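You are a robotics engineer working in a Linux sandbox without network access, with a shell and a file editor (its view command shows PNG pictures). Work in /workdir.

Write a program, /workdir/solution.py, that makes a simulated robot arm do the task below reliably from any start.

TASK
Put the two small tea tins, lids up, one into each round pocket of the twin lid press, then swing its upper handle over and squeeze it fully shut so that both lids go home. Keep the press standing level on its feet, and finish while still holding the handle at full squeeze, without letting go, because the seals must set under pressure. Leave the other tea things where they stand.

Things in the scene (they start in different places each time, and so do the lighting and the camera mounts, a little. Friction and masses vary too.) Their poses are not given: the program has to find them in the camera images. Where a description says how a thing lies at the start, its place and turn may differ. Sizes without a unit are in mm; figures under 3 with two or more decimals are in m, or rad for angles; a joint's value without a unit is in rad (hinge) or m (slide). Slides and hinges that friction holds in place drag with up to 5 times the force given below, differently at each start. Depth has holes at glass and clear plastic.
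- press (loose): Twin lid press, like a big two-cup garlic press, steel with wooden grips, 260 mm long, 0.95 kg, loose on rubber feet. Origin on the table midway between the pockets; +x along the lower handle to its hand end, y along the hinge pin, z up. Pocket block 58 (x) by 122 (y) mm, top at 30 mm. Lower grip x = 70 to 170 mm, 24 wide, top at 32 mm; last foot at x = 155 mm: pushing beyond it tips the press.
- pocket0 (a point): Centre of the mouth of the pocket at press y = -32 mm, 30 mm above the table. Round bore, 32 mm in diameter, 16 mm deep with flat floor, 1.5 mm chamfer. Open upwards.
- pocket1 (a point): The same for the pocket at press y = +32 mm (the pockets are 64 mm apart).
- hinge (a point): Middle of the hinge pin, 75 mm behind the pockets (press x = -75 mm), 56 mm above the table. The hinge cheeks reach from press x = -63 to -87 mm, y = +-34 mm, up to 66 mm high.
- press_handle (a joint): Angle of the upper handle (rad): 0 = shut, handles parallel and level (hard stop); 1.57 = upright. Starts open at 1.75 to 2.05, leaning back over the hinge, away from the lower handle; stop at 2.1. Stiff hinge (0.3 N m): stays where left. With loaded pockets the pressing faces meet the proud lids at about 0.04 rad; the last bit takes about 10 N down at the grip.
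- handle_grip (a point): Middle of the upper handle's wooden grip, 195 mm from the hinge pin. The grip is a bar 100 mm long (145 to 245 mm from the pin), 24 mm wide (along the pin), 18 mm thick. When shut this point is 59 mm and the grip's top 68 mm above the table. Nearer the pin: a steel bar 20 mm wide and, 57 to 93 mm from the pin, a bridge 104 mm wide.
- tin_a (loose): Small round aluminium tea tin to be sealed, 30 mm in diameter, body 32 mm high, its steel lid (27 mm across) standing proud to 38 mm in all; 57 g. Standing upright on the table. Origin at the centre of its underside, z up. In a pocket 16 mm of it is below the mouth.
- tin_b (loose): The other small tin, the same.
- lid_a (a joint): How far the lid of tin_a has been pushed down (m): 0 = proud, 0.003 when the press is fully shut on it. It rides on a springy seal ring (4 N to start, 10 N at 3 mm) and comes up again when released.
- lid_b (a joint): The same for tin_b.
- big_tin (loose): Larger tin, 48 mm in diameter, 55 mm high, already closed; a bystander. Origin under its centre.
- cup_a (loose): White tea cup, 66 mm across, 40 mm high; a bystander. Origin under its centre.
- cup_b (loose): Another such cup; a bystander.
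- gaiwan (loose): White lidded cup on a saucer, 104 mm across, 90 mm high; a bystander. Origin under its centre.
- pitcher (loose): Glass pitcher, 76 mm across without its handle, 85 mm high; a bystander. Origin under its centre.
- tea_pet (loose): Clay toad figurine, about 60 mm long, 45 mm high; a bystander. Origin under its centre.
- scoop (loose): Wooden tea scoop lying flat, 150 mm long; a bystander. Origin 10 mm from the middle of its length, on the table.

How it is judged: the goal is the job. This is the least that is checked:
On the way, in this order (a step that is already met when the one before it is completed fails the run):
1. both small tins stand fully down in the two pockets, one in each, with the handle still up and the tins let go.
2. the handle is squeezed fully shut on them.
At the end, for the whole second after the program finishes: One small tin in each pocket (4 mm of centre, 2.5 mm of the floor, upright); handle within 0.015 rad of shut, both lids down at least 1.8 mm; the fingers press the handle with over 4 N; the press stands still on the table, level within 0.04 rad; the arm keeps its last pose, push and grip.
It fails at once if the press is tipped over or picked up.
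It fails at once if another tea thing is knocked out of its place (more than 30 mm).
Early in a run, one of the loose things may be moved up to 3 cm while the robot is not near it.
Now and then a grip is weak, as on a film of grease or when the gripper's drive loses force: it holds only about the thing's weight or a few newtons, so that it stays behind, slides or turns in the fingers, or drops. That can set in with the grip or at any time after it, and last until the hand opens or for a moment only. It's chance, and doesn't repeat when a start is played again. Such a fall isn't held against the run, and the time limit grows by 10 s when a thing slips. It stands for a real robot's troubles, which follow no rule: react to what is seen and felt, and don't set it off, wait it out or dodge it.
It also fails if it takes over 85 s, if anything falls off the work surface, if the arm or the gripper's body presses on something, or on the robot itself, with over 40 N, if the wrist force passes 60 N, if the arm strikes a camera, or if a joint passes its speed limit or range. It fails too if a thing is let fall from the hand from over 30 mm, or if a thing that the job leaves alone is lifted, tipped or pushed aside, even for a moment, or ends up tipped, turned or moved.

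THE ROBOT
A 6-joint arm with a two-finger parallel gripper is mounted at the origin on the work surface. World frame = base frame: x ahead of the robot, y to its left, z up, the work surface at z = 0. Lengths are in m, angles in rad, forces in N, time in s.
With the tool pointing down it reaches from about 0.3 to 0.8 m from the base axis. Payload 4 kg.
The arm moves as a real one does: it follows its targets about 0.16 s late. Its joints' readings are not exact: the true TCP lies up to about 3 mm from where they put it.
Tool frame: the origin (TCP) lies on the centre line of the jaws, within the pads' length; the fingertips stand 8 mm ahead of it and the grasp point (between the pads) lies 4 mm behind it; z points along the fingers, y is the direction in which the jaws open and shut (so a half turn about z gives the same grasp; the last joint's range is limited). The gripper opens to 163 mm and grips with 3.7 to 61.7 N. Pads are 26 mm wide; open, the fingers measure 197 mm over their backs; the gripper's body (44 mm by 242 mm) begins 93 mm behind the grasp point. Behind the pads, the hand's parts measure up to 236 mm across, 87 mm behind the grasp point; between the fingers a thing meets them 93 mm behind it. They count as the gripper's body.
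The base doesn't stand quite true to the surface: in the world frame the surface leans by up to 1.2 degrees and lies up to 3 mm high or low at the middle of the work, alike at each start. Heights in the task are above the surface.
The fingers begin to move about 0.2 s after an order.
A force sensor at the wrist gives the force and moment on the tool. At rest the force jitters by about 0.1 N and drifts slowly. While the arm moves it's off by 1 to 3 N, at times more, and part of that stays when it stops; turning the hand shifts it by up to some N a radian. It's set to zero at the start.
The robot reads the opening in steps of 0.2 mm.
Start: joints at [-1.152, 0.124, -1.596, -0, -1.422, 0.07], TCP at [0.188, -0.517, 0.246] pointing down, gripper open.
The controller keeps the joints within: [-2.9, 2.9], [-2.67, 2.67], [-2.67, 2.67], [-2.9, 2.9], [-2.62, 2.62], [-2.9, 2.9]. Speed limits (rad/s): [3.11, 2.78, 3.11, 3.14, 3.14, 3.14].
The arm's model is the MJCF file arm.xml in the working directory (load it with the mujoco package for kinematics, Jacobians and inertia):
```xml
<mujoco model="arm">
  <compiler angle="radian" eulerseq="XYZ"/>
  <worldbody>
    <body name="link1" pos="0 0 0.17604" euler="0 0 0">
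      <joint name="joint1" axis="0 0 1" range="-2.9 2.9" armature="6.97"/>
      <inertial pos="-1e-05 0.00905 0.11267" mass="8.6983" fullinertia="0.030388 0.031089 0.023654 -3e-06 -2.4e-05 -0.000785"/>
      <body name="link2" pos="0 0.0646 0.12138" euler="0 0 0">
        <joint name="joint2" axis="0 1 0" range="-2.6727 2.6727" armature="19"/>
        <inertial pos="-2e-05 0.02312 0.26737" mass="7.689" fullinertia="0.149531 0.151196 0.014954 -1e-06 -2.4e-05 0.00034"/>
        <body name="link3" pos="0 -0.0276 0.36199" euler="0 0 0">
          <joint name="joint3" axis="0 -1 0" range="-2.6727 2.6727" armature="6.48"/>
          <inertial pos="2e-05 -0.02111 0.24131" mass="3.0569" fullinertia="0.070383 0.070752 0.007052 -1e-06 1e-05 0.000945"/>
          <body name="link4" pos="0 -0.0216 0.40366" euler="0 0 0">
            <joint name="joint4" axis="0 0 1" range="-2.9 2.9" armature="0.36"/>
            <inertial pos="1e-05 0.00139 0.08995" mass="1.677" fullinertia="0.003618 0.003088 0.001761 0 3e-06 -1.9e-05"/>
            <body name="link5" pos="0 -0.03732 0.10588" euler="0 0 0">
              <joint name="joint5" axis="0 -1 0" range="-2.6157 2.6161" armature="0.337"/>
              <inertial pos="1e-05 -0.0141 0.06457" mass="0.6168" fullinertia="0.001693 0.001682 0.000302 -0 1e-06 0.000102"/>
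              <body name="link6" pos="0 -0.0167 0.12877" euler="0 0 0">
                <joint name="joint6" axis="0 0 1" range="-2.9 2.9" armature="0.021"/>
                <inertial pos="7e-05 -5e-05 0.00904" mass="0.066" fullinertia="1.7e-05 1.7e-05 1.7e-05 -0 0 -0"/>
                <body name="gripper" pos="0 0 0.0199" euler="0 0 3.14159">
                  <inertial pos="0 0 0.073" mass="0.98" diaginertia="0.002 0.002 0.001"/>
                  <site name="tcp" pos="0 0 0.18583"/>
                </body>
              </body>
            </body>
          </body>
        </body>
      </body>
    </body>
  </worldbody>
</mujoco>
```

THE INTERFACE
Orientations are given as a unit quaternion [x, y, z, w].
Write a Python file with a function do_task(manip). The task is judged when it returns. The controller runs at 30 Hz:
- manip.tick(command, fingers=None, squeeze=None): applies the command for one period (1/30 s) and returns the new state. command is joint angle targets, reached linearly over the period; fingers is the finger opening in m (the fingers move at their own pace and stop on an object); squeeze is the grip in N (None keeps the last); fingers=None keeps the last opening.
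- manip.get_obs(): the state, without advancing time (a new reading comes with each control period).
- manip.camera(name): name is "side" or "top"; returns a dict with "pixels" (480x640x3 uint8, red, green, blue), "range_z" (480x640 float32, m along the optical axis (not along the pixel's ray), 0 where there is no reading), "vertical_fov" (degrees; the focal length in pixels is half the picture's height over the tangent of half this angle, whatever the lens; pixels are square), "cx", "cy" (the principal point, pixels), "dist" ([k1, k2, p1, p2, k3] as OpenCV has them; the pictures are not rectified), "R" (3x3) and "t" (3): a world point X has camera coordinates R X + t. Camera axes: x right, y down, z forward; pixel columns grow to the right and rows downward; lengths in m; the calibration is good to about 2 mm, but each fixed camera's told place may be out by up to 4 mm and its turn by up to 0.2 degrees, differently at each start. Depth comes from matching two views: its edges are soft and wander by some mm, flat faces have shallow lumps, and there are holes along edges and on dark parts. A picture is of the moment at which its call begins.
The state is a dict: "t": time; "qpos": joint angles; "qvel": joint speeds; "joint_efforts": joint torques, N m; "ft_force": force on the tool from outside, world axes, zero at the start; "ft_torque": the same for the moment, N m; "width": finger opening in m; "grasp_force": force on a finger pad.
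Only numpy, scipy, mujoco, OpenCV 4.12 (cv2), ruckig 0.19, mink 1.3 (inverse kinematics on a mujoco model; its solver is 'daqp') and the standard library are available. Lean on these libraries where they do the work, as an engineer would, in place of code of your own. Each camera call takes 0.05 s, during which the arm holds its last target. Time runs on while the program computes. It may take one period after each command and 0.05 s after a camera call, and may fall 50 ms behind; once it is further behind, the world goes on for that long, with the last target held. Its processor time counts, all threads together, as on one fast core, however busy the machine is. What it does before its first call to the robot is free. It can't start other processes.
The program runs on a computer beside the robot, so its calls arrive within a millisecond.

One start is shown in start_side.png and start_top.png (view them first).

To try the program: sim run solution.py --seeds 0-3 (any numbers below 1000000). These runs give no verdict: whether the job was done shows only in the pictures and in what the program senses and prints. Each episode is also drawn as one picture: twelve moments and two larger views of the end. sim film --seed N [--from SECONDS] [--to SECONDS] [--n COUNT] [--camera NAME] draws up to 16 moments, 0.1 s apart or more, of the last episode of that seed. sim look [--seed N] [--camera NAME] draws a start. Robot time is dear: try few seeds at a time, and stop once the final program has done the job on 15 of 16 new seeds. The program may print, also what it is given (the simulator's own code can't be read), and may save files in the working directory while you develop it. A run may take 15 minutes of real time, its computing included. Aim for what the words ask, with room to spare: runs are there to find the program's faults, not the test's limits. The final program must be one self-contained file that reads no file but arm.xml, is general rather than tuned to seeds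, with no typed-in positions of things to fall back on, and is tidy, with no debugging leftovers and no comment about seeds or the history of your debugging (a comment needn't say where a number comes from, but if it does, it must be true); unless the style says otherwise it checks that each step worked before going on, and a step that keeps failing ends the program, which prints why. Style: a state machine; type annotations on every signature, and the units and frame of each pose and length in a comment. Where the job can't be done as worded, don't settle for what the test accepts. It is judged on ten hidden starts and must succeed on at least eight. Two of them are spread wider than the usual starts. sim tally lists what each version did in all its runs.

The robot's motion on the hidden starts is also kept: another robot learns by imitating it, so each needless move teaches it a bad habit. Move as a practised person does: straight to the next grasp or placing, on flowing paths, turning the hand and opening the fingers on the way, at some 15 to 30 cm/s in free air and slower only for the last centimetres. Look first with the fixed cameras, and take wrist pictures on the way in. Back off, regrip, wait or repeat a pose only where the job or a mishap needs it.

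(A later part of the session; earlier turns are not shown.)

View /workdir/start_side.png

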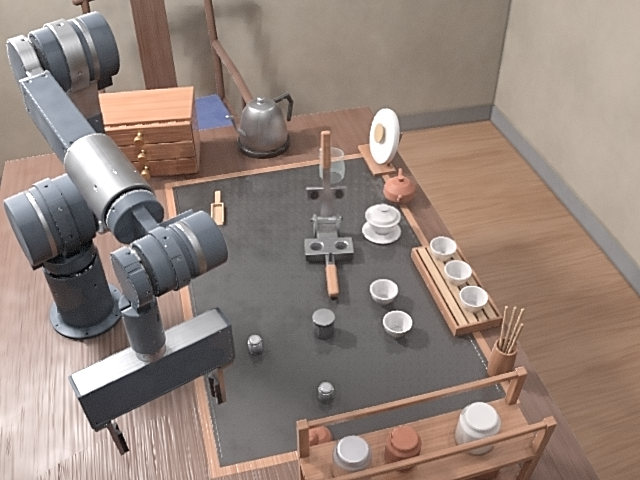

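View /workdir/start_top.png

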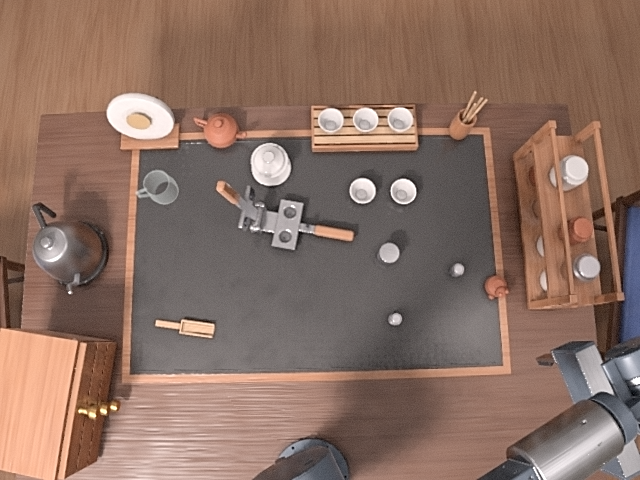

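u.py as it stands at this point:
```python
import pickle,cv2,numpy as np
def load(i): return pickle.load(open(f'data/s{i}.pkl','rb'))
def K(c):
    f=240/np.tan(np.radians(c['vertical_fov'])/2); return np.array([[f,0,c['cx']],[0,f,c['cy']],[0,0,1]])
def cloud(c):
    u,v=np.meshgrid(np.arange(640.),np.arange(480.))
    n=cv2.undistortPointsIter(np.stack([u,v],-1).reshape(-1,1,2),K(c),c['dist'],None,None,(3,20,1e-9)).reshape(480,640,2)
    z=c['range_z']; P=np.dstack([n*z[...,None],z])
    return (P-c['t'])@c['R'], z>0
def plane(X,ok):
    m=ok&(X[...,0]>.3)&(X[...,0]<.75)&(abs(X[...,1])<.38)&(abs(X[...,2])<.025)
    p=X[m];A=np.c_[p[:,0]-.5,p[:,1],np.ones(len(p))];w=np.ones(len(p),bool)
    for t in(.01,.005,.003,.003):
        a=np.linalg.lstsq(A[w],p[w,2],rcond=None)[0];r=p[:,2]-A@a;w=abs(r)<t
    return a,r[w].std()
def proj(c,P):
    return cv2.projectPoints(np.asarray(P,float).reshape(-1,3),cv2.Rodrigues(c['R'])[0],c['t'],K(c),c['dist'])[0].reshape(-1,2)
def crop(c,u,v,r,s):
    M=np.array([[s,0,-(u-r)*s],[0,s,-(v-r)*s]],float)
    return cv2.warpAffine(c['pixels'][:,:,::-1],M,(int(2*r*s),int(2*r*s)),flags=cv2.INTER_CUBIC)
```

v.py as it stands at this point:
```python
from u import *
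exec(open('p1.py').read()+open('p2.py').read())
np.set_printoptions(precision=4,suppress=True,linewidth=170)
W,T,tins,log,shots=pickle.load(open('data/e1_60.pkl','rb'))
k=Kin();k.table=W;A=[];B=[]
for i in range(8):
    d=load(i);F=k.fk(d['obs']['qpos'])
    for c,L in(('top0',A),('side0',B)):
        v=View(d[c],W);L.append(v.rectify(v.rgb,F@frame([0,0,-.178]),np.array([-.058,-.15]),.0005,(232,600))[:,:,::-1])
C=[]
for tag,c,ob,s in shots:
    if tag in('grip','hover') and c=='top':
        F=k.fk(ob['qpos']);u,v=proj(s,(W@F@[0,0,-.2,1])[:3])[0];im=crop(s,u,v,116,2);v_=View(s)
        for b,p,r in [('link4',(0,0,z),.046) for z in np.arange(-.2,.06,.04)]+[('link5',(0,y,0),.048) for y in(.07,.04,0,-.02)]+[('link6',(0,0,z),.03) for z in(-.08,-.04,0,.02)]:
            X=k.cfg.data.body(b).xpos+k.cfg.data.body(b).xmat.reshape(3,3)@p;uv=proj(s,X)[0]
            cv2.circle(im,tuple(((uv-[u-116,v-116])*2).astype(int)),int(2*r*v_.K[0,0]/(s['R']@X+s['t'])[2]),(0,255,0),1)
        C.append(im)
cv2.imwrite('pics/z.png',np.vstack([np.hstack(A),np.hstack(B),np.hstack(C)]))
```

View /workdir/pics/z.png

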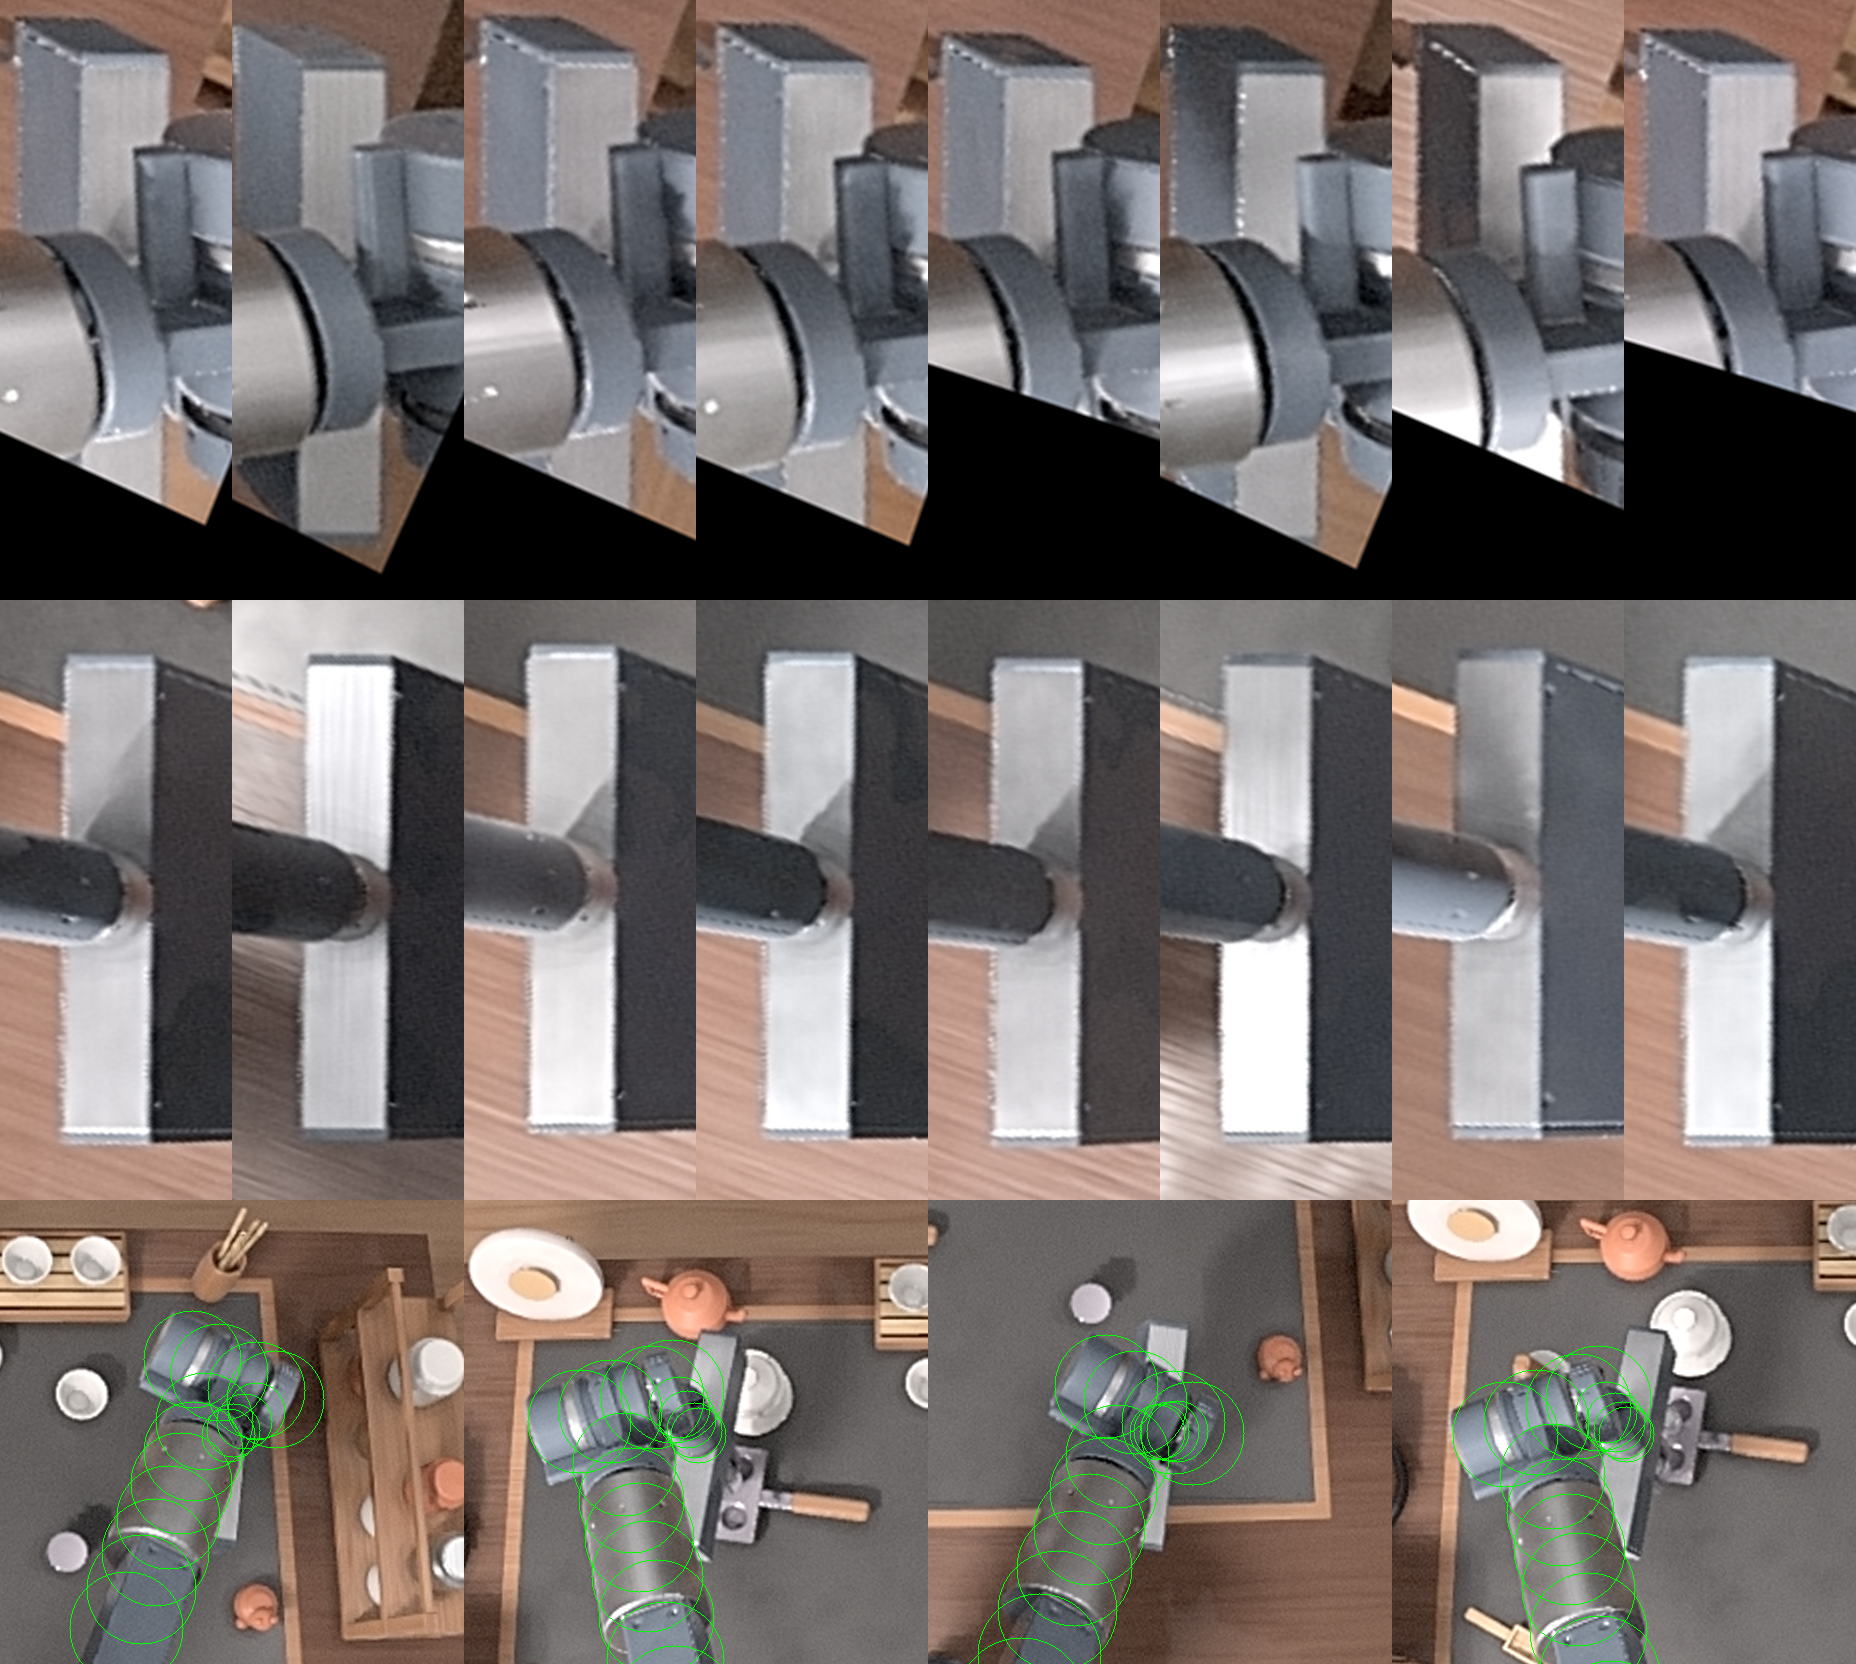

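```bash
cd /workdir; cat > a.py <<'E'
"""Load two tea tins into a twin lid press, swing its handle over and hold it shut.

Lengths are in m, angles in rad, forces in N and times in s. Unless a comment says otherwise,
positions are in the table frame: the robot's base frame, leant so that z = 0 is the work surface.
A "frame" is a 4x4 transform into the table frame. A "pose" is [x, y, z, yaw, pitch] of the TCP:
the tool points down, is turned by yaw about z and then leant by pitch about the jaws' axis.

The pockets leave 1 mm of play, less than the errors of cameras and joints. So the hand itself is
sighted in both cameras, and one least-squares fit ties hand, tins and press together.
"""
from __future__ import annotations

from collections import Counter
from dataclasses import dataclass
from enum import Enum, auto
from typing import Any, Callable

import cv2
import mink
import mujoco
import numpy as np
import ruckig
from scipy.spatial.transform import Rotation

Array = np.ndarray
cv2.setNumThreads(1)

# Tins (m).
TIN_RADIUS = 0.015
TIN_HEIGHT = 0.038
LID_RADIUS = 0.0135
# Press (m, press frame: origin on the table between the pockets, x along the lower handle).
BLOCK_TOP = 0.030
POCKET_FLOOR = 0.014
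POCKET_Y = 0.032
HINGE = np.array([-0.075, 0.0, 0.056])
GRIP_RADIUS = 0.195  # hinge pin to the middle of the wooden grip
GRIP_RISE = 0.003  # the grip's middle above the pin when shut
GRIP_WIDTH = 0.024
# Hand (m, tool frame).
TIP_AHEAD = 0.008  # fingertips ahead of the TCP
PAD_BEHIND = 0.004  # grasp point behind the TCP
PAD_HALF_WIDTH = 0.013
FINGER_THICKNESS = 0.017
BODY_HALF_X, BODY_HALF_Y = 0.022, 0.121
BODY_NEAR_Z, BODY_FAR_Z = -0.097, -0.178
WRIST_RADIUS = 0.024
# Grid on which the arm's reach is searched (m, table frame).
MAP_CORNER = np.array([0.20, -0.63])
MAP_STEP = 0.003
MAP_SIZE = (230, 420)  # cells along x and y
CAMERAS = ("top", "side")


# ---------------------------------------------------------------------------------- geometry

def frame(origin: Any, yaw: float = 0.0) -> Array:
    """Level frame at `origin` (m), turned by `yaw` (rad)."""
    c, s = np.cos(yaw), np.sin(yaw)
    return np.array([[c, -s, 0, origin[0]], [s, c, 0, origin[1]], [0, 0, 1, origin[2]], [0, 0, 0, 1]])


def tool_frame(pose: Array) -> Array:
    """Tool frame of a pose."""
    tool = frame(pose[:3])
    tool[:3, :3] = Rotation.from_euler("ZY", pose[3:]).as_matrix() * [1, -1, -1]
    return tool


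def apply(transform: Array, points: Any) -> Array:
    """Points (m) given in a frame, expressed in its parent."""
    return np.asarray(points) @ transform[:3, :3].T + transform[:3, 3]


def grip_point(angle: Any, along: Any = GRIP_RADIUS, above: Any = GRIP_RISE, across: Any = 0.0) -> Array:
    """Point of the upper handle (m, press frame) at a handle angle (rad)."""
    c, s = np.cos(angle), np.sin(angle)
    return HINGE + np.stack(np.broadcast_arrays(along * c - above * s, across, along * s + above * c), -1)


class Kinematics:
    """The arm's model, as seen from the table frame."""

    def __init__(self) -> None:
        self.model = mujoco.MjModel.from_xml_path("arm.xml")
        self.config = mink.Configuration(self.model)
        self.task = mink.FrameTask("tcp", "site", position_cost=1.0, orientation_cost=1.0)
        self.table = np.eye(4)  # table frame in the world frame

    def tool(self, q: Array) -> Array:
        """Tool frame at joint angles `q`."""
        self.config.update(q)
        return np.linalg.inv(self.table) @ self.config.get_transform_frame_to_world("tcp", "site").as_matrix()

    def solve(self, pose: Array, q: Array, steps: int = 3) -> Array:
        """Joint angles for `pose`, starting from `q`."""
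        self.config.update(q)
        self.task.set_target(mink.SE3.from_matrix(self.table @ tool_frame(pose)))
        for _ in range(steps):
            self.config.integrate_inplace(mink.solve_ik(self.config, [self.task], 1.0, "daqp", 1e-4), 1.0)
        return self.config.q.copy()

    def jacobian(self, q: Array, point: Array) -> Array:
        """Motion of a hand-fixed `point` (m) per joint angle (3x6, m/rad)."""
        self.config.update(q)
        jac = np.zeros((3, 6))
        mujoco.mj_jac(self.model, self.config.data, jac, None, apply(self.table, point), self.model.body("gripper").id)
        return self.table[:3, :3].T @ jac

    def arm_spheres(self, q: Array) -> Array:
        """Rows [x, y, z, radius] (m) that cover forearm and wrist."""
        self.config.update(q)
        spheres = [("link4", (0, 0, z), 0.051) for z in np.linspace(-0.40, 0.04, 15)]
        spheres += [("link5", (0, y, 0), 0.054) for y in (0.085, 0.055, 0.025, -0.005)]
        spheres += [("link6", (0, 0, z), 0.031) for z in (-0.08, -0.055, -0.03, -0.005, 0.015)]
        bodies = [self.config.data.body(name) for name, _, _ in spheres]
        centres = [body.xpos + body.xmat.reshape(3, 3) @ sphere[1] for body, sphere in zip(bodies, spheres)]
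        return np.c_[apply(np.linalg.inv(self.table), centres), [sphere[2] for sphere in spheres]]


# ---------------------------------------------------------------------------------- pictures

class View:
    """One camera picture, with the joint angles at which it was taken."""

    def __init__(self, name: str, shot: dict[str, Any], q: Array, width: float, kin: Kinematics) -> None:
        self.name, self.q = name, q
        self.rgb, self.depth = shot["pixels"], shot["range_z"]
        focal = 0.5 * self.rgb.shape[0] / np.tan(np.radians(shot["vertical_fov"]) / 2)  # pixels
        self.lens = np.array([[focal, 0, shot["cx"]], [0, focal, shot["cy"]], [0, 0, 1]])
        self.dist = np.asarray(shot["dist"], float)
        self.rot = shot["R"] @ kin.table[:3, :3]  # table frame to camera frame
        self.shift = shot["R"] @ kin.table[:3, 3] + shot["t"]
        self.eye = -self.rot.T @ self.shift  # m
        self.tool = kin.tool(q)
        hand = [(0, y, z, 0.034) for y in np.linspace(-0.11, 0.11, 9) for z in (-0.11, -0.14, -0.165)]
        hand += [(0, side * (width + FINGER_THICKNESS) / 2, z, 0.014)
                 for side in (-1, 1) for z in np.linspace(-0.085, 0, 7)]
        hand = np.array(hand)
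        self.arm_mask = self._silhouette(kin.arm_spheres(q))
        self.robot_mask = self.arm_mask | self._silhouette(np.c_[apply(self.tool, hand[:, :3]), hand[:, 3]])

    def _silhouette(self, spheres: Array) -> Array:
        """Mask of the pixels that spheres (rows [x, y, z, radius], m) cover."""
        mask = np.zeros(self.depth.shape, np.uint8)
        centres = spheres[:, :3] @ self.rot.T + self.shift
        radii = self.lens[0, 0] * spheres[:, 3] * np.linalg.norm(centres, axis=1) / centres[:, 2] ** 2
        in_view = np.hypot(centres[:, 0], centres[:, 1]) < 1.1 * centres[:, 2]
        for (u, v), radius in zip(self.project(spheres[in_view, :3]), radii[in_view]):
            cv2.circle(mask, (round(u), round(v)), round(radius), 1, -1)
        return mask

    def project(self, points: Array) -> Array:
        """Pixels of points (m)."""
        if not len(points):
            return np.zeros((0, 2))
        pixels = cv2.projectPoints(points.reshape(-1, 3).astype(float), cv2.Rodrigues(self.rot)[0],
                                   self.shift, self.lens, self.dist)[0]
        return pixels.reshape(*points.shape[:-1], 2)

    def covered(self, pixels: Array, mask: Array) -> Array:
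        """Which pixels lie under `mask` or outside the picture."""
        u, v = np.moveaxis(np.rint(pixels).astype(int), -1, 0)
        rows, cols = mask.shape
        inside = (u > 3) & (u < cols - 4) & (v > 3) & (v < rows - 4)
        return ~inside | (mask[np.clip(v, 0, rows - 1), np.clip(u, 0, cols - 1)] > 0)

    def to_map(self, image: Array, z: float, interpolation: int = cv2.INTER_NEAREST) -> Array:
        """`image` resampled on the map grid, laid at height `z` (m)."""
        homography = np.c_[self.rot[:, :2] * MAP_STEP, self.rot @ [*MAP_CORNER, z] + self.shift]
        maps = cv2.initUndistortRectifyMap(self.lens, self.dist, np.linalg.inv(homography), np.eye(3),
                                           MAP_SIZE, cv2.CV_32FC1)
        return cv2.remap(image, *maps, interpolation)

    def relief(self, z: float) -> Array:
        """The depth point (m) on the ray through each map cell at height `z`; NaN in holes."""
        depth = self.to_map(self.depth, z)
        v, u = np.indices(depth.shape, np.float32)
        rays = np.dstack([u * MAP_STEP, v * MAP_STEP, np.zeros_like(u)]) + np.float32([*MAP_CORNER, z] - self.eye)
        scale = np.where(depth > 0, depth, np.nan) / (rays @ np.float32(self.rot[2]))
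        return np.float32(self.eye) + rays * scale[..., None]


def fit_surface(points: Array) -> Array:
    """[a, b, c] of the work surface z = a x + b y + c (m) in a relief."""
    points = points[::4, ::4].reshape(-1, 3)
    points = points[np.abs(points[:, 2]) < 0.035]
    design = np.c_[points[:, :2], np.ones(len(points))]
    near = np.ones(len(points), bool)
    for tolerance in (0.012, 0.007, 0.005, 0.005):
        plane = np.linalg.lstsq(design[near], points[near, 2], rcond=None)[0]
        near = np.abs(points[:, 2] - design @ plane) < tolerance
    return plane


def level_relief(view: View, z: float) -> Array:
    """Relief with heights counted from the surface as this picture's depth shows it."""
    points = view.relief(z)
    plane = fit_surface(points)
    points[..., 2] -= points[..., :2] @ np.float32(plane[:2]) + plane[2]
    return points


def search_press(heights: Array) -> tuple[Array, float, float]:
    """Rough place (m), yaw (rad) and match (0 to 2) of the press's cross shape in a height map (m)."""
    heights = np.nan_to_num(heights, nan=BLOCK_TOP)
    raised = np.exp(-((heights - 0.027) / 0.012) ** 2) - np.exp(-(heights / 0.008) ** 2)
    raised = cv2.resize(raised, None, fx=0.5, fy=0.5, interpolation=cv2.INTER_AREA)
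    gx, gy = np.meshgrid(*[np.arange(-31, 32) * 2 * MAP_STEP] * 2)
    best = (np.zeros(2), 0.0, -np.inf)
    for yaw in np.radians(np.arange(-180, 180, 6)):
        x, y = gx * np.cos(yaw) + gy * np.sin(yaw), np.abs(gy * np.cos(yaw) - gx * np.sin(yaw))
        body, near, far = (
            (x > -0.055) & ((np.abs(x) < 0.029 + m) & (y < 0.061 + m) | (x < 0.17 + m) & (y < 0.012 + m)
                            | (x < 0) & (y < 0.027 + m)) for m in (0.0, 0.006, 0.020))
        border = far & ~near
        kernel = np.float32(body / body.sum() - border / border.sum())
        _, match, _, cell = cv2.minMaxLoc(cv2.filter2D(raised, -1, kernel, borderType=cv2.BORDER_CONSTANT))
        if match > best[2]:
            best = (MAP_CORNER + (2 * np.array(cell) + 0.5) * MAP_STEP, yaw, match)
    return best


def search_lids(view: View, heights: Array) -> list[Array]:
    """Places (m) of lone, bright, colourless discs of a tin's size and height, the clearest first."""
    rgb = view.to_map(view.rgb, TIN_HEIGHT, cv2.INTER_LINEAR).astype(np.float32)
    radius = np.hypot(*np.meshgrid(*[np.arange(-9, 10) * MAP_STEP] * 2))
    disc, ring = (np.float32(m / m.sum()) for m in (radius < 0.011, (radius > 0.019) & (radius < 0.025)))
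    white = cv2.min(cv2.min(rgb[..., 0], rgb[..., 1]), rgb[..., 2])
    heights = np.nan_to_num(heights, nan=0.02)
    contrast = cv2.filter2D(white, -1, disc - ring)
    top, around = cv2.filter2D(heights, -1, disc), cv2.filter2D(heights, -1, ring)
    tint = cv2.filter2D(rgb[..., 0] - rgb[..., 2], -1, disc)
    peaks = ((contrast == cv2.dilate(contrast, np.ones((9, 9)))) & (contrast > 45) & (tint < 35)
             & (top < 0.046) & (top - around > 0.010) & (around < 0.02))
    v, u = np.nonzero(peaks)
    return [MAP_CORNER + np.array([u[i], v[i]]) * MAP_STEP for i in np.argsort(-contrast[v, u])[:6]]


def measure_handle(views: list[View], presses: list[Array]) -> tuple[float, float]:
    """Handle angle (rad) and match: where the grip looks wooden and the bar and the air around it don't.

    `presses` holds the press frame as each view shows it.
    """
    angles = np.arange(0.0, 2.12, 0.015)[:, None]
    wood = [(r, y) for r in (0.149, 0.155, 0.175, 0.215, 0.235, 0.241) for y in (-0.007, 0.007)]
    other = [(r, y) for r in (0.125, 0.135, 0.141) for y in (-0.005, 0.005)]
    other += [(r, y) for r in (0.155, 0.235) for y in (-0.024, 0.024)]
    along, across = np.array(wood + other).T
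    weights = np.r_[np.full(len(wood), 1 / len(wood)), np.full(len(other), -1 / len(other))]
    score = np.zeros(len(angles))
    for view, press in zip(views, presses):
        eye = apply(np.linalg.inv(press), view.eye) - HINGE
        facing = np.sign(eye[2] * np.cos(angles) - eye[0] * np.sin(angles))
        pixels = view.project(apply(press, grip_point(angles, along, GRIP_RISE + 0.007 * facing, across)))
        colour = cv2.remap(view.rgb, np.float32(pixels), None, cv2.INTER_LINEAR).astype(float)
        wooden = np.clip((colour[..., 0] - colour[..., 2]) / (colour[..., 0] + colour[..., 2] + 20) / 0.25, 0, 1)
        score += np.where(view.covered(pixels, view.robot_mask), 0.0, wooden - 0.3) @ weights
    near_best = np.clip(score - score.max() + 0.1, 0, None) * (np.abs(angles[:, 0] - angles[score.argmax()]) < 0.1)
    return float(near_best @ angles[:, 0] / near_best.sum()), float(score.max())


# ---------------------------------------------------------------------------------- outlines

@dataclass
class Outline:
    """Points on a thing's edges (m, in its own frame), with the edge's direction and its outward side."""
    points: Array
    along: Array
    outward: Array
    bright: Array  # True where the inside is known to be the brighter side


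def straight_edges(edges: list[tuple[Any, Any, Any, bool]]) -> Outline:
    """Outline of straight edges, each given as (start, end, outward, bright inside)."""
    rows = []
    for start, end, outward, bright in edges:
        span = np.subtract(end, start)
        length = np.linalg.norm(span)
        rows += [(p, span / length, outward, bright) for p in np.linspace(start, end, int(length / 0.003))]
    return Outline(*(np.array(column) for column in zip(*rows)))


def circle(radius: float) -> Outline:
    """Outline of a bright level disc (radius in m)."""
    angles = np.linspace(0, 2 * np.pi, 24, endpoint=False)
    outward = np.c_[np.cos(angles), np.sin(angles), np.zeros(24)]
    return Outline(radius * outward, np.cross([0, 0, 1], outward), outward, np.ones(24, bool))


def hand_outline(eye: Array) -> Outline:
    """The hand's bright top plate and the silhouettes of its body and wrist, seen from `eye` (m, tool frame)."""
    x, y, z = BODY_HALF_X - 0.001, BODY_HALF_Y, BODY_FAR_Z
    edges = [((sx * x, sy * 0.034, z), (sx * x, sy * 0.108, z), (sx, 0, 0), True) for sx in (-1, 1) for sy in (-1, 1)]
    level = np.array([*eye[:2], 0]) / np.hypot(*eye[:2])
    sideways = np.cross(level, [0, 0, 1])
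    if np.hypot(*eye[:2]) > 0.5 * abs(eye[2]):
        for side in (sideways, -sideways):
            corner = np.sign(side) * [x, y, 0]
            edges.append((corner + [0, 0, z + 0.008], corner + [0, 0, BODY_NEAR_Z - 0.008], side, False))
            edges.append((WRIST_RADIUS * side + [0, 0, -0.255], WRIST_RADIUS * side + [0, 0, -0.205], side, False))
    return straight_edges(edges)


LID_OUTLINE = circle(LID_RADIUS)
BLOCK_OUTLINE = straight_edges([edge for s in (-1, 1) for edge in (
    ((-0.024, s * 0.061, 0), (0.024, s * 0.061, 0), (0, s, 0), True),
    ((0.029, s * 0.017, 0), (0.029, s * 0.056, 0), (1, 0, 0), True),
    ((-0.029, s * 0.034, 0), (-0.029, s * 0.056, 0), (-1, 0, 0), True))])


@dataclass
class Sighting:
    """Where one camera shows the origin of an outline."""
    camera: str
    eye: Array  # m
    point: Array  # m, at the height at which it was looked for
    turn: float  # rad about z, relative to the guess
    covariance: Array  # of the point's x and y, m^2
    match: float  # 0 to 1, over the visible edges
    visible: float  # share of the outline that nothing of the robot hides


def fit_outline(view: View, outline: Outline, guess: Array, reach: float, max_turn: float = 0.0,
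                mask: Array | None = None) -> Sighting | None:
    """Slide `outline` from the frame `guess` by up to `reach` (m) and `max_turn` (rad) onto the picture's edges."""
    points = apply(guess, outline.points)
    pixels = view.project(points)
    seen = ~view.covered(pixels, view.robot_mask if mask is None else mask) | ~outline.bright
    if seen.sum() < 12:
        return None
    points, pixels, bright = points[seen], pixels[seen], outline.bright[seen]
    along, outward = (v[seen] @ guess[:3, :3].T for v in (outline.along, outline.outward))
    rows = np.arange(len(points))

    # How far each edge moves across itself (pixels) per m of x and y and per rad of turn.
    jac = (view.project(points[:, None] + 1e-3 * np.eye(3)) - pixels[:, None]) / 1e-3
    tangent = np.einsum("ni,nij->nj", along, jac)
    normal = np.c_[tangent[:, 1], -tangent[:, 0]] / np.linalg.norm(tangent, axis=1, keepdims=True)
    normal *= np.sign(np.einsum("ni,nij,nj->n", outward, jac, normal))[:, None]
    gain = np.einsum("nij,nj->ni", jac[:, :2], normal)
    arm = points[:, :2] - guess[:2, 3]
    gain = np.c_[gain, arm[:, 0] * gain[:, 1] - arm[:, 1] * gain[:, 0]]

    # Edge strength (grey levels per pixel) on a line across each edge point, in quarter pixels.
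    shifts = np.linspace(-reach, reach, 2 * int(min(reach / 0.001, 17)) + 1)
    trials = np.stack(np.meshgrid(shifts, shifts, np.linspace(-max_turn, max_turn, 2 * int(max_turn / 0.04) + 1)), -1)
    trials = trials.reshape(-1, 3)
    steps = np.rint(np.float32(trials) @ np.float32(4 * gain.T)).astype(np.int32)
    half = int(np.abs(steps).max()) + 10
    line = pixels[:, None] + np.arange(-half - 2, half + 3)[:, None] / 4 * normal[:, None]
    colour = cv2.remap(view.rgb, np.float32(line), None, cv2.INTER_CUBIC).astype(np.float32)
    fall = colour[:, :-4] - colour[:, 4:]
    strength = np.where(bright[:, None], fall.mean(2), np.sqrt((fall ** 2).mean(2)))
    strength = cv2.GaussianBlur(strength, (7, 1), 1.2)
    matches = np.tanh(strength / 28)[rows, steps + half].mean(1)
    best = matches.argmax()

    # Robust fit to the nearest peaks; the fourth unknown is the swelling of bright faces by blur.
    window = steps[best][:, None] + half + np.arange(-5, 6)
    peak = window[rows, strength[rows[:, None], window].argmax(1)]
    left, mid, right = (strength[rows, peak + k] for k in (-1, 0, 1))
    offset = (peak - half + np.clip(0.5 * (left - right) / np.minimum(left - 2 * mid + right, -1e-6), -1, 1)) / 4
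    trust = (mid >= left) * (mid >= right) * np.clip((mid - 5) / 20, 0, 1)
    design = np.c_[gain, bright]
    prior = np.diag(np.array([0.05, 0.05, max(max_turn, 0.003), 0.25]) ** -2.0)
    start = fit = np.r_[trials[best], 0.0]
    for _ in range(5):
        weight = trust / (1 + ((offset - design @ fit) / 0.3) ** 2) / 0.7 ** 2
        covariance = np.linalg.inv(design.T @ (weight[:, None] * design) + prior)
        fit = start + covariance @ (design.T @ (weight * (offset - design @ start)))
    return Sighting(view.name, view.eye, guess[:3, 3] + [*fit[:2], 0], float(fit[2]),
                    covariance[:2, :2] + 0.0004 ** 2 * np.eye(2), float(matches[best]), float(seen.mean()))


# ---------------------------------------------------------------------------------- calibration

class Calibration:
    """Least-squares estimate of camera errors, joint offsets, the surface and the things' places."""

    # Spread of each camera's place (m) and turn (rad), the joint offsets (rad), the surface's slopes and height (m).
    SPREAD = np.array(([0.003] * 3 + [0.0025] * 3) * 2 + [0.0015] * 6 + [0.002, 0.002, 0.003])
    JOINTS, SURFACE = slice(12, 18), slice(18, 21)
    MID_REACH = 0.55  # m ahead of the base; the surface's height is counted there

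    def __init__(self) -> None:
        self.errors = np.zeros(len(self.SPREAD))
        self.hand: list[tuple[Sighting, Array, Array]] = []  # with the joints' own point (m) and its Jacobian
        self.things: dict[str, dict[str, Sighting]] = {}  # by name and camera
        self.places: dict[str, Array] = {}  # x and y, m

    @property
    def joint_offsets(self) -> Array:
        """What to add to the joint readings (rad)."""
        return self.errors[self.JOINTS]

    def surface(self, place: Array) -> float:
        """Height (m) of the work surface at `place` (m)."""
        return float(self.errors[self.SURFACE] @ [place[0] - self.MID_REACH, place[1], 1])

    def _effect(self, camera: str, eye: Array, point: Array, jacobian: Array | None) -> Array:
        """Level shift (m) of `point` in a camera per unknown error: for a hand point if `jacobian` is given."""
        ray = point - eye
        motion = np.zeros((3, len(self.SPREAD)))
        first = 6 * CAMERAS.index(camera)
        motion[:, first:first + 6] = np.c_[np.eye(3), np.cross(np.eye(3), ray).T]
        if jacobian is None:
            motion[2, self.SURFACE] = point[0] - self.MID_REACH, point[1], 1
        else:
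            motion[:, self.JOINTS] = jacobian
        return np.c_[np.eye(2), -ray[:2] / ray[2]] @ motion

    def shown_at(self, view: View, point: Array, jacobian: Array | None = None) -> Array:
        """Where `view` should show a thing's point (m, z above the surface) or a point of the hand."""
        return point + [*(self._effect(view.name, view.eye, point, jacobian) @ self.errors), 0]

    def solve(self) -> None:
        """Fit all sightings, giving little weight to any that disagrees with the rest."""
        known, names = len(self.SPREAD), list(self.things)
        blocks = [(s, np.c_[self._effect(s.camera, s.eye, s.point, jac), np.zeros((2, 2 * len(names)))],
                   (s.point - point)[:2]) for s, point, jac in self.hand]
        for i, name in enumerate(names):
            blocks += [(s, np.c_[self._effect(s.camera, s.eye, s.point, None), np.eye(2, 2 * len(names), 2 * i)],
                        s.point[:2]) for s in self.things[name].values()]
        whiten = np.array([np.linalg.inv(np.linalg.cholesky(s.covariance)) for s, _, _ in blocks])
        design = (whiten @ np.array([rows for _, rows, _ in blocks])).reshape(2 * len(blocks), -1)
        target = (whiten @ np.array([seen for _, _, seen in blocks])[..., None]).ravel()
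        prior = np.diag(np.r_[self.SPREAD ** -2.0, np.zeros(2 * len(names))])
        weight = np.ones(len(target))
        for _ in range(5):
            fit = np.linalg.solve(design.T @ (weight[:, None] * design) + prior, design.T @ (weight * target))
            weight = 1 / (1 + ((target - design @ fit) / 2) ** 2)
        self.errors = fit[:known]
        self.places = {name: fit[known + 2 * i:known + 2 * i + 2] for i, name in enumerate(names)}

E
cat > v.py <<'E'
from u import *
from a import *
import time
np.set_printoptions(precision=2,suppress=True,linewidth=170)
W,T,tins,log,shots=pickle.load(open('data/e1_60.pkl','rb'))
k=Kinematics();k.table=W
def hand(v,cal,reach):
    G=v.tool@frame([0,0,BODY_FAR_Z]);p=G[:3,3].copy();J=k.jacobian(v.q,p);G[:3,3]=cal.shown_at(v,p,J)
    o=hand_outline(apply(np.linalg.inv(v.tool),v.eye));o.points=o.points-[0,0,BODY_FAR_Z]
    s=fit_outline(v,o,G,reach,0,v.arm_mask)
    if s: cal.hand.append((s,p,J))
    return s,p,G,o
def report(cal):
    cal.solve();out=[]
    for s,p,J in cal.hand: out.append((s.camera,((s.point-p)[:2]-cal._effect(s.camera,s.eye,s.point,J)@cal.errors)*1e3,np.sqrt(np.diag(s.covariance))*1e3,round(s.match,2)))
    for n,d in cal.things.items():
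        for s in d.values(): out.append((n,s.camera,(s.point[:2]-cal.places[n]-cal._effect(s.camera,s.eye,s.point,None)@cal.errors)*1e3,np.sqrt(np.diag(s.covariance))*1e3,round(s.match,2)))
    return out
ims=[]
for i in range(8):
    d=load(i);cal=Calibration();t=time.time();V=[View(c,d[c+'0'],d['obs']['qpos'],.163,k) for c in CAMERAS];t1=time.time()
    H=level_relief(V[0],.034)[...,2];t2=time.time();p,yaw,m=search_press(H);t3=time.time();L=search_lids(V[0],H);t4=time.time()
    cal.things['press']={v.name:fit_outline(v,BLOCK_OUTLINE,frame([*p,.03],yaw),.016,.08) for v in V};t5=time.time()
    F=[frame([*s.point[:2],0],yaw+cal.things['press']['top'].turn) for s in cal.things['press'].values()]
    ang=measure_handle(V,F);t6=time.time()
    ms=[fit_outline(V[0],LID_OUTLINE,frame([*q,.038]),.005) for q in L]
    print(i,np.diff([t,t1,t2,t3,t4,t5,t6])*1e3,round(m,2),np.array(ang),np.array([measure_handle([v],[f]) for v,f in zip(V,F)]).ravel(),np.array([s.match for s in ms]))
    for j in(0,1): cal.things['t%d'%j]={v.name:fit_outline(v,LID_OUTLINE,frame([*L[j],.038]),.015) for v in V};cal.things['t%d'%j]={a:b for a,b in cal.things['t%d'%j].items() if b}
    for v in V: hand(v,cal,.014)
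    r=report(cal);print('    ',*[x[-3] for x in r],'surf',round(cal.surface([.55,0])*1e3,1))
    v=V[0];c=v.project(apply(F[0],grip_point(ang[0])));im=crop(d['top0'],*c,29,4)
    for a in(.145,.245):
        P=v.project(apply(F[0],np.array([grip_point(ang[0],a,.003+u,w) for u,w in((-.009,-.012),(-.009,.012),(.009,.012),(.009,-.012))])))
        cv2.polylines(im,[np.int32((P-c+29)*4)],True,(0,255,0))
    ims.append(im)
    if i==5: keep=cal
cal=keep;cal.hand=[];B=[]
for tag,c,ob,s in shots:
    v=View(c,s,ob['qpos'],ob['width'],k);t=time.time();r,p,G,o=hand(v,cal,.012);t=time.time()-t
    if r is None: print(tag,c,None);continue
    G[:3,3]=r.point;c0=v.project(G[:3,3]);im=crop(s,*c0,77.3,3)
    P=v.project(apply(G,o.points))
    for q,cv,b in zip(P,v.covered(P,v.arm_mask),o.bright):
        if not cv or not b: im[tuple(np.clip(np.int32(np.rint((q-c0+77.3)*3)),0,462)[::-1])]=(0,255,0)
    if tag in('grip','hover'):B.append(cv2.resize(im,(464,464)))
for r in report(cal):print(*r)
print(t,cal.errors*1e3)
cv2.imwrite('pics/z.png',np.vstack([np.hstack(ims),np.hstack(B[0::2]),np.hstack(B[1::2])]))
E
python v.py
```

View /workdir/pics/z.png

```text
0 [ 5.25  9.08 98.07 14.92  8.12  1.8 ] 1.56 [2.   1.32] [1.99 0.74 2.06 0.65] [0.87 0.83 0.68 0.41 0.38 0.65]
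     [-13.57  -5.1 ] [-0.03  0.14] [0.19 0.25] [-0.31 -0.42] [-0.6  -0.35] [0.33 0.32] [-0.21 -0.06] [0.09 0.06] surf -3.1
1 [ 1.99  3.82 92.96 13.61  8.62  1.71] 1.49 [1.85 1.18] [1.85 0.6  1.86 0.61] [0.91 0.9  0.51 0.53 0.66 0.64]
     [-3.52 -1.5 ] [-0.01  0.12] [-0.18  0.  ] [0.27 0.02] [-0.4   1.04] [ 0.4  -0.63] [ 0.68 -0.43] [-1.72  0.06] surf -4.6
2 [ 2.06  3.59 94.12 13.25  8.53  1.82] 1.44 [1.91 1.14] [0.04 0.74 1.97 0.43] [0.96 0.85 0.41 0.3  0.65 0.66]
     [-17.04  -6.24] [0.12 0.14] [0.09 0.11] [-0.11 -0.18] [ 0.23 -0.25] [-0.19  0.19] [-0.47  0.16] [ 0.24 -0.05] surf -1.5
3 [ 1.91  3.49 92.57 13.09  6.91  1.73] 1.52 [1.76 1.02] [1.77 0.63 1.75 0.42] [0.91 0.86 0.37 0.32 0.4  0.44]
     [-12.59  -5.09] [0.   0.19] [0.1  0.16] [-0.11 -0.26] [ 0.22 -0.6 ] [-0.05  0.36] [-0.63  0.9 ] [ 0.3  -0.31] surf -4.8
4 [ 1.88  3.51 92.19 13.22  8.7   1.76] 1.45 [1.91 1.02] [1.9  0.71 2.02 0.37] [0.95 0.91 0.42 0.69 0.67 0.52]
     [-10.93  -4.32] [-0.04  0.11] [ 0.38 -0.08] [-0.38  0.02] [-0.39  0.11] [ 0.26 -0.07] [-1.31  0.64] [ 0.5  -0.29] surf -3.5
5 [ 1.81  3.49 92.84 13.14  9.67  1.73] 1.48 [1.77 1.09] [1.77 0.7  1.77 0.39] [0.86 0.95 0.35 0.41 0.57 0.28]
     [-12.29  -4.72] [-0.   0.1] [ 0.26 -0.05] [-0.26  0.05] [-2.97  2.16] [ 0.57 -0.43] [-0.05 -0.16] [0.05 0.2 ] surf -2.9
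6 [ 1.95  3.47 92.93 13.09  6.76  1.67] 1.5 [2.07 1.17] [2.06 0.62 2.08 0.57] [0.9  0.9  0.63 0.66 0.61 0.39]
     [-10.65  -4.16] [-0.08  0.15] [-0.09  0.26] [ 0.05 -0.4 ] [ 0.15 -0.23] [-0.14  0.34] [-0.12 -0.13] [0.1  0.09] surf -2.2
7 [ 1.9   3.58 91.12 13.14  8.45  1.79] 1.53 [1.84 0.9 ] [1.83 0.66 1.29 0.34] [0.94 0.86 0.35 0.41 0.65 0.64]
     [-13.69  -5.17] [-0.03  0.12] [0.03 0.06] [-0.05 -0.1 ] [-0.33  0.49] [ 0.26 -0.37] [ 0.18 -0.44] [-0.07  0.32] surf -2.4
top [-12.35  -5.52] [47.11 16.79] 0.93
side [ 0.11 -0.32] [0.44 0.44] 0.76
top [ 4.65 -0.98] [49.46  7.42] 0.98
side [-0.19 -0.21] [0.48 0.46] 0.76
top [-1.32  0.56] [49.46  7.39] 0.99
side [ 0.33 -0.04] [0.51 0.45] 0.75
top [-8.54  1.41] [49.46  7.38] 0.96
side [-0.18  0.06] [0.51 0.54] 0.81
top [-5.35  0.76] [49.46  7.35] 0.97
side [-0.08  0.14] [0.53 0.54] 0.79
top [-6.18  1.38] [49.46  7.35] 0.84
side [-1.33  0.39] [0.47 0.5 ] 0.74
top [-12.15   1.97] [49.46  7.38] 0.89
side [-1.35  0.2 ] [0.48 0.48] 0.78
top [-12.49   1.73] [49.46  7.37] 0.96
side [0.39 0.06] [0.52 0.55] 0.78
top [-12.32   1.57] [49.46  7.35] 0.96
side [ 0.31 -0.18] [0.53 0.55] 0.77
top [-6.32  1.23] [49.47  7.31] 0.93
side [0.38 0.23] [0.48 0.49] 0.73
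press top [0.43 0.21] [0.56 0.51] 0.98
press side [-0.5  -0.45] [0.56 0.69] 0.79
t0 top [-3.15  1.41] [0.92 1.11] 0.86
t0 side [ 0.7  -0.17] [0.76 0.71] 0.92
t1 top [-0.34 -0.36] [0.81 0.81] 0.95
t1 side [0.6  0.38] [1.19 0.96] 0.92
0.0032656192779541016 [ 1.59 -0.12  1.61  0.94  0.37 -0.47  0.62 -2.06  4.77  3.23 -0.03  0.02 -0.17  0.17  0.26  0.11  0.15 -0.   -0.71 -0.93 -4.54]
```

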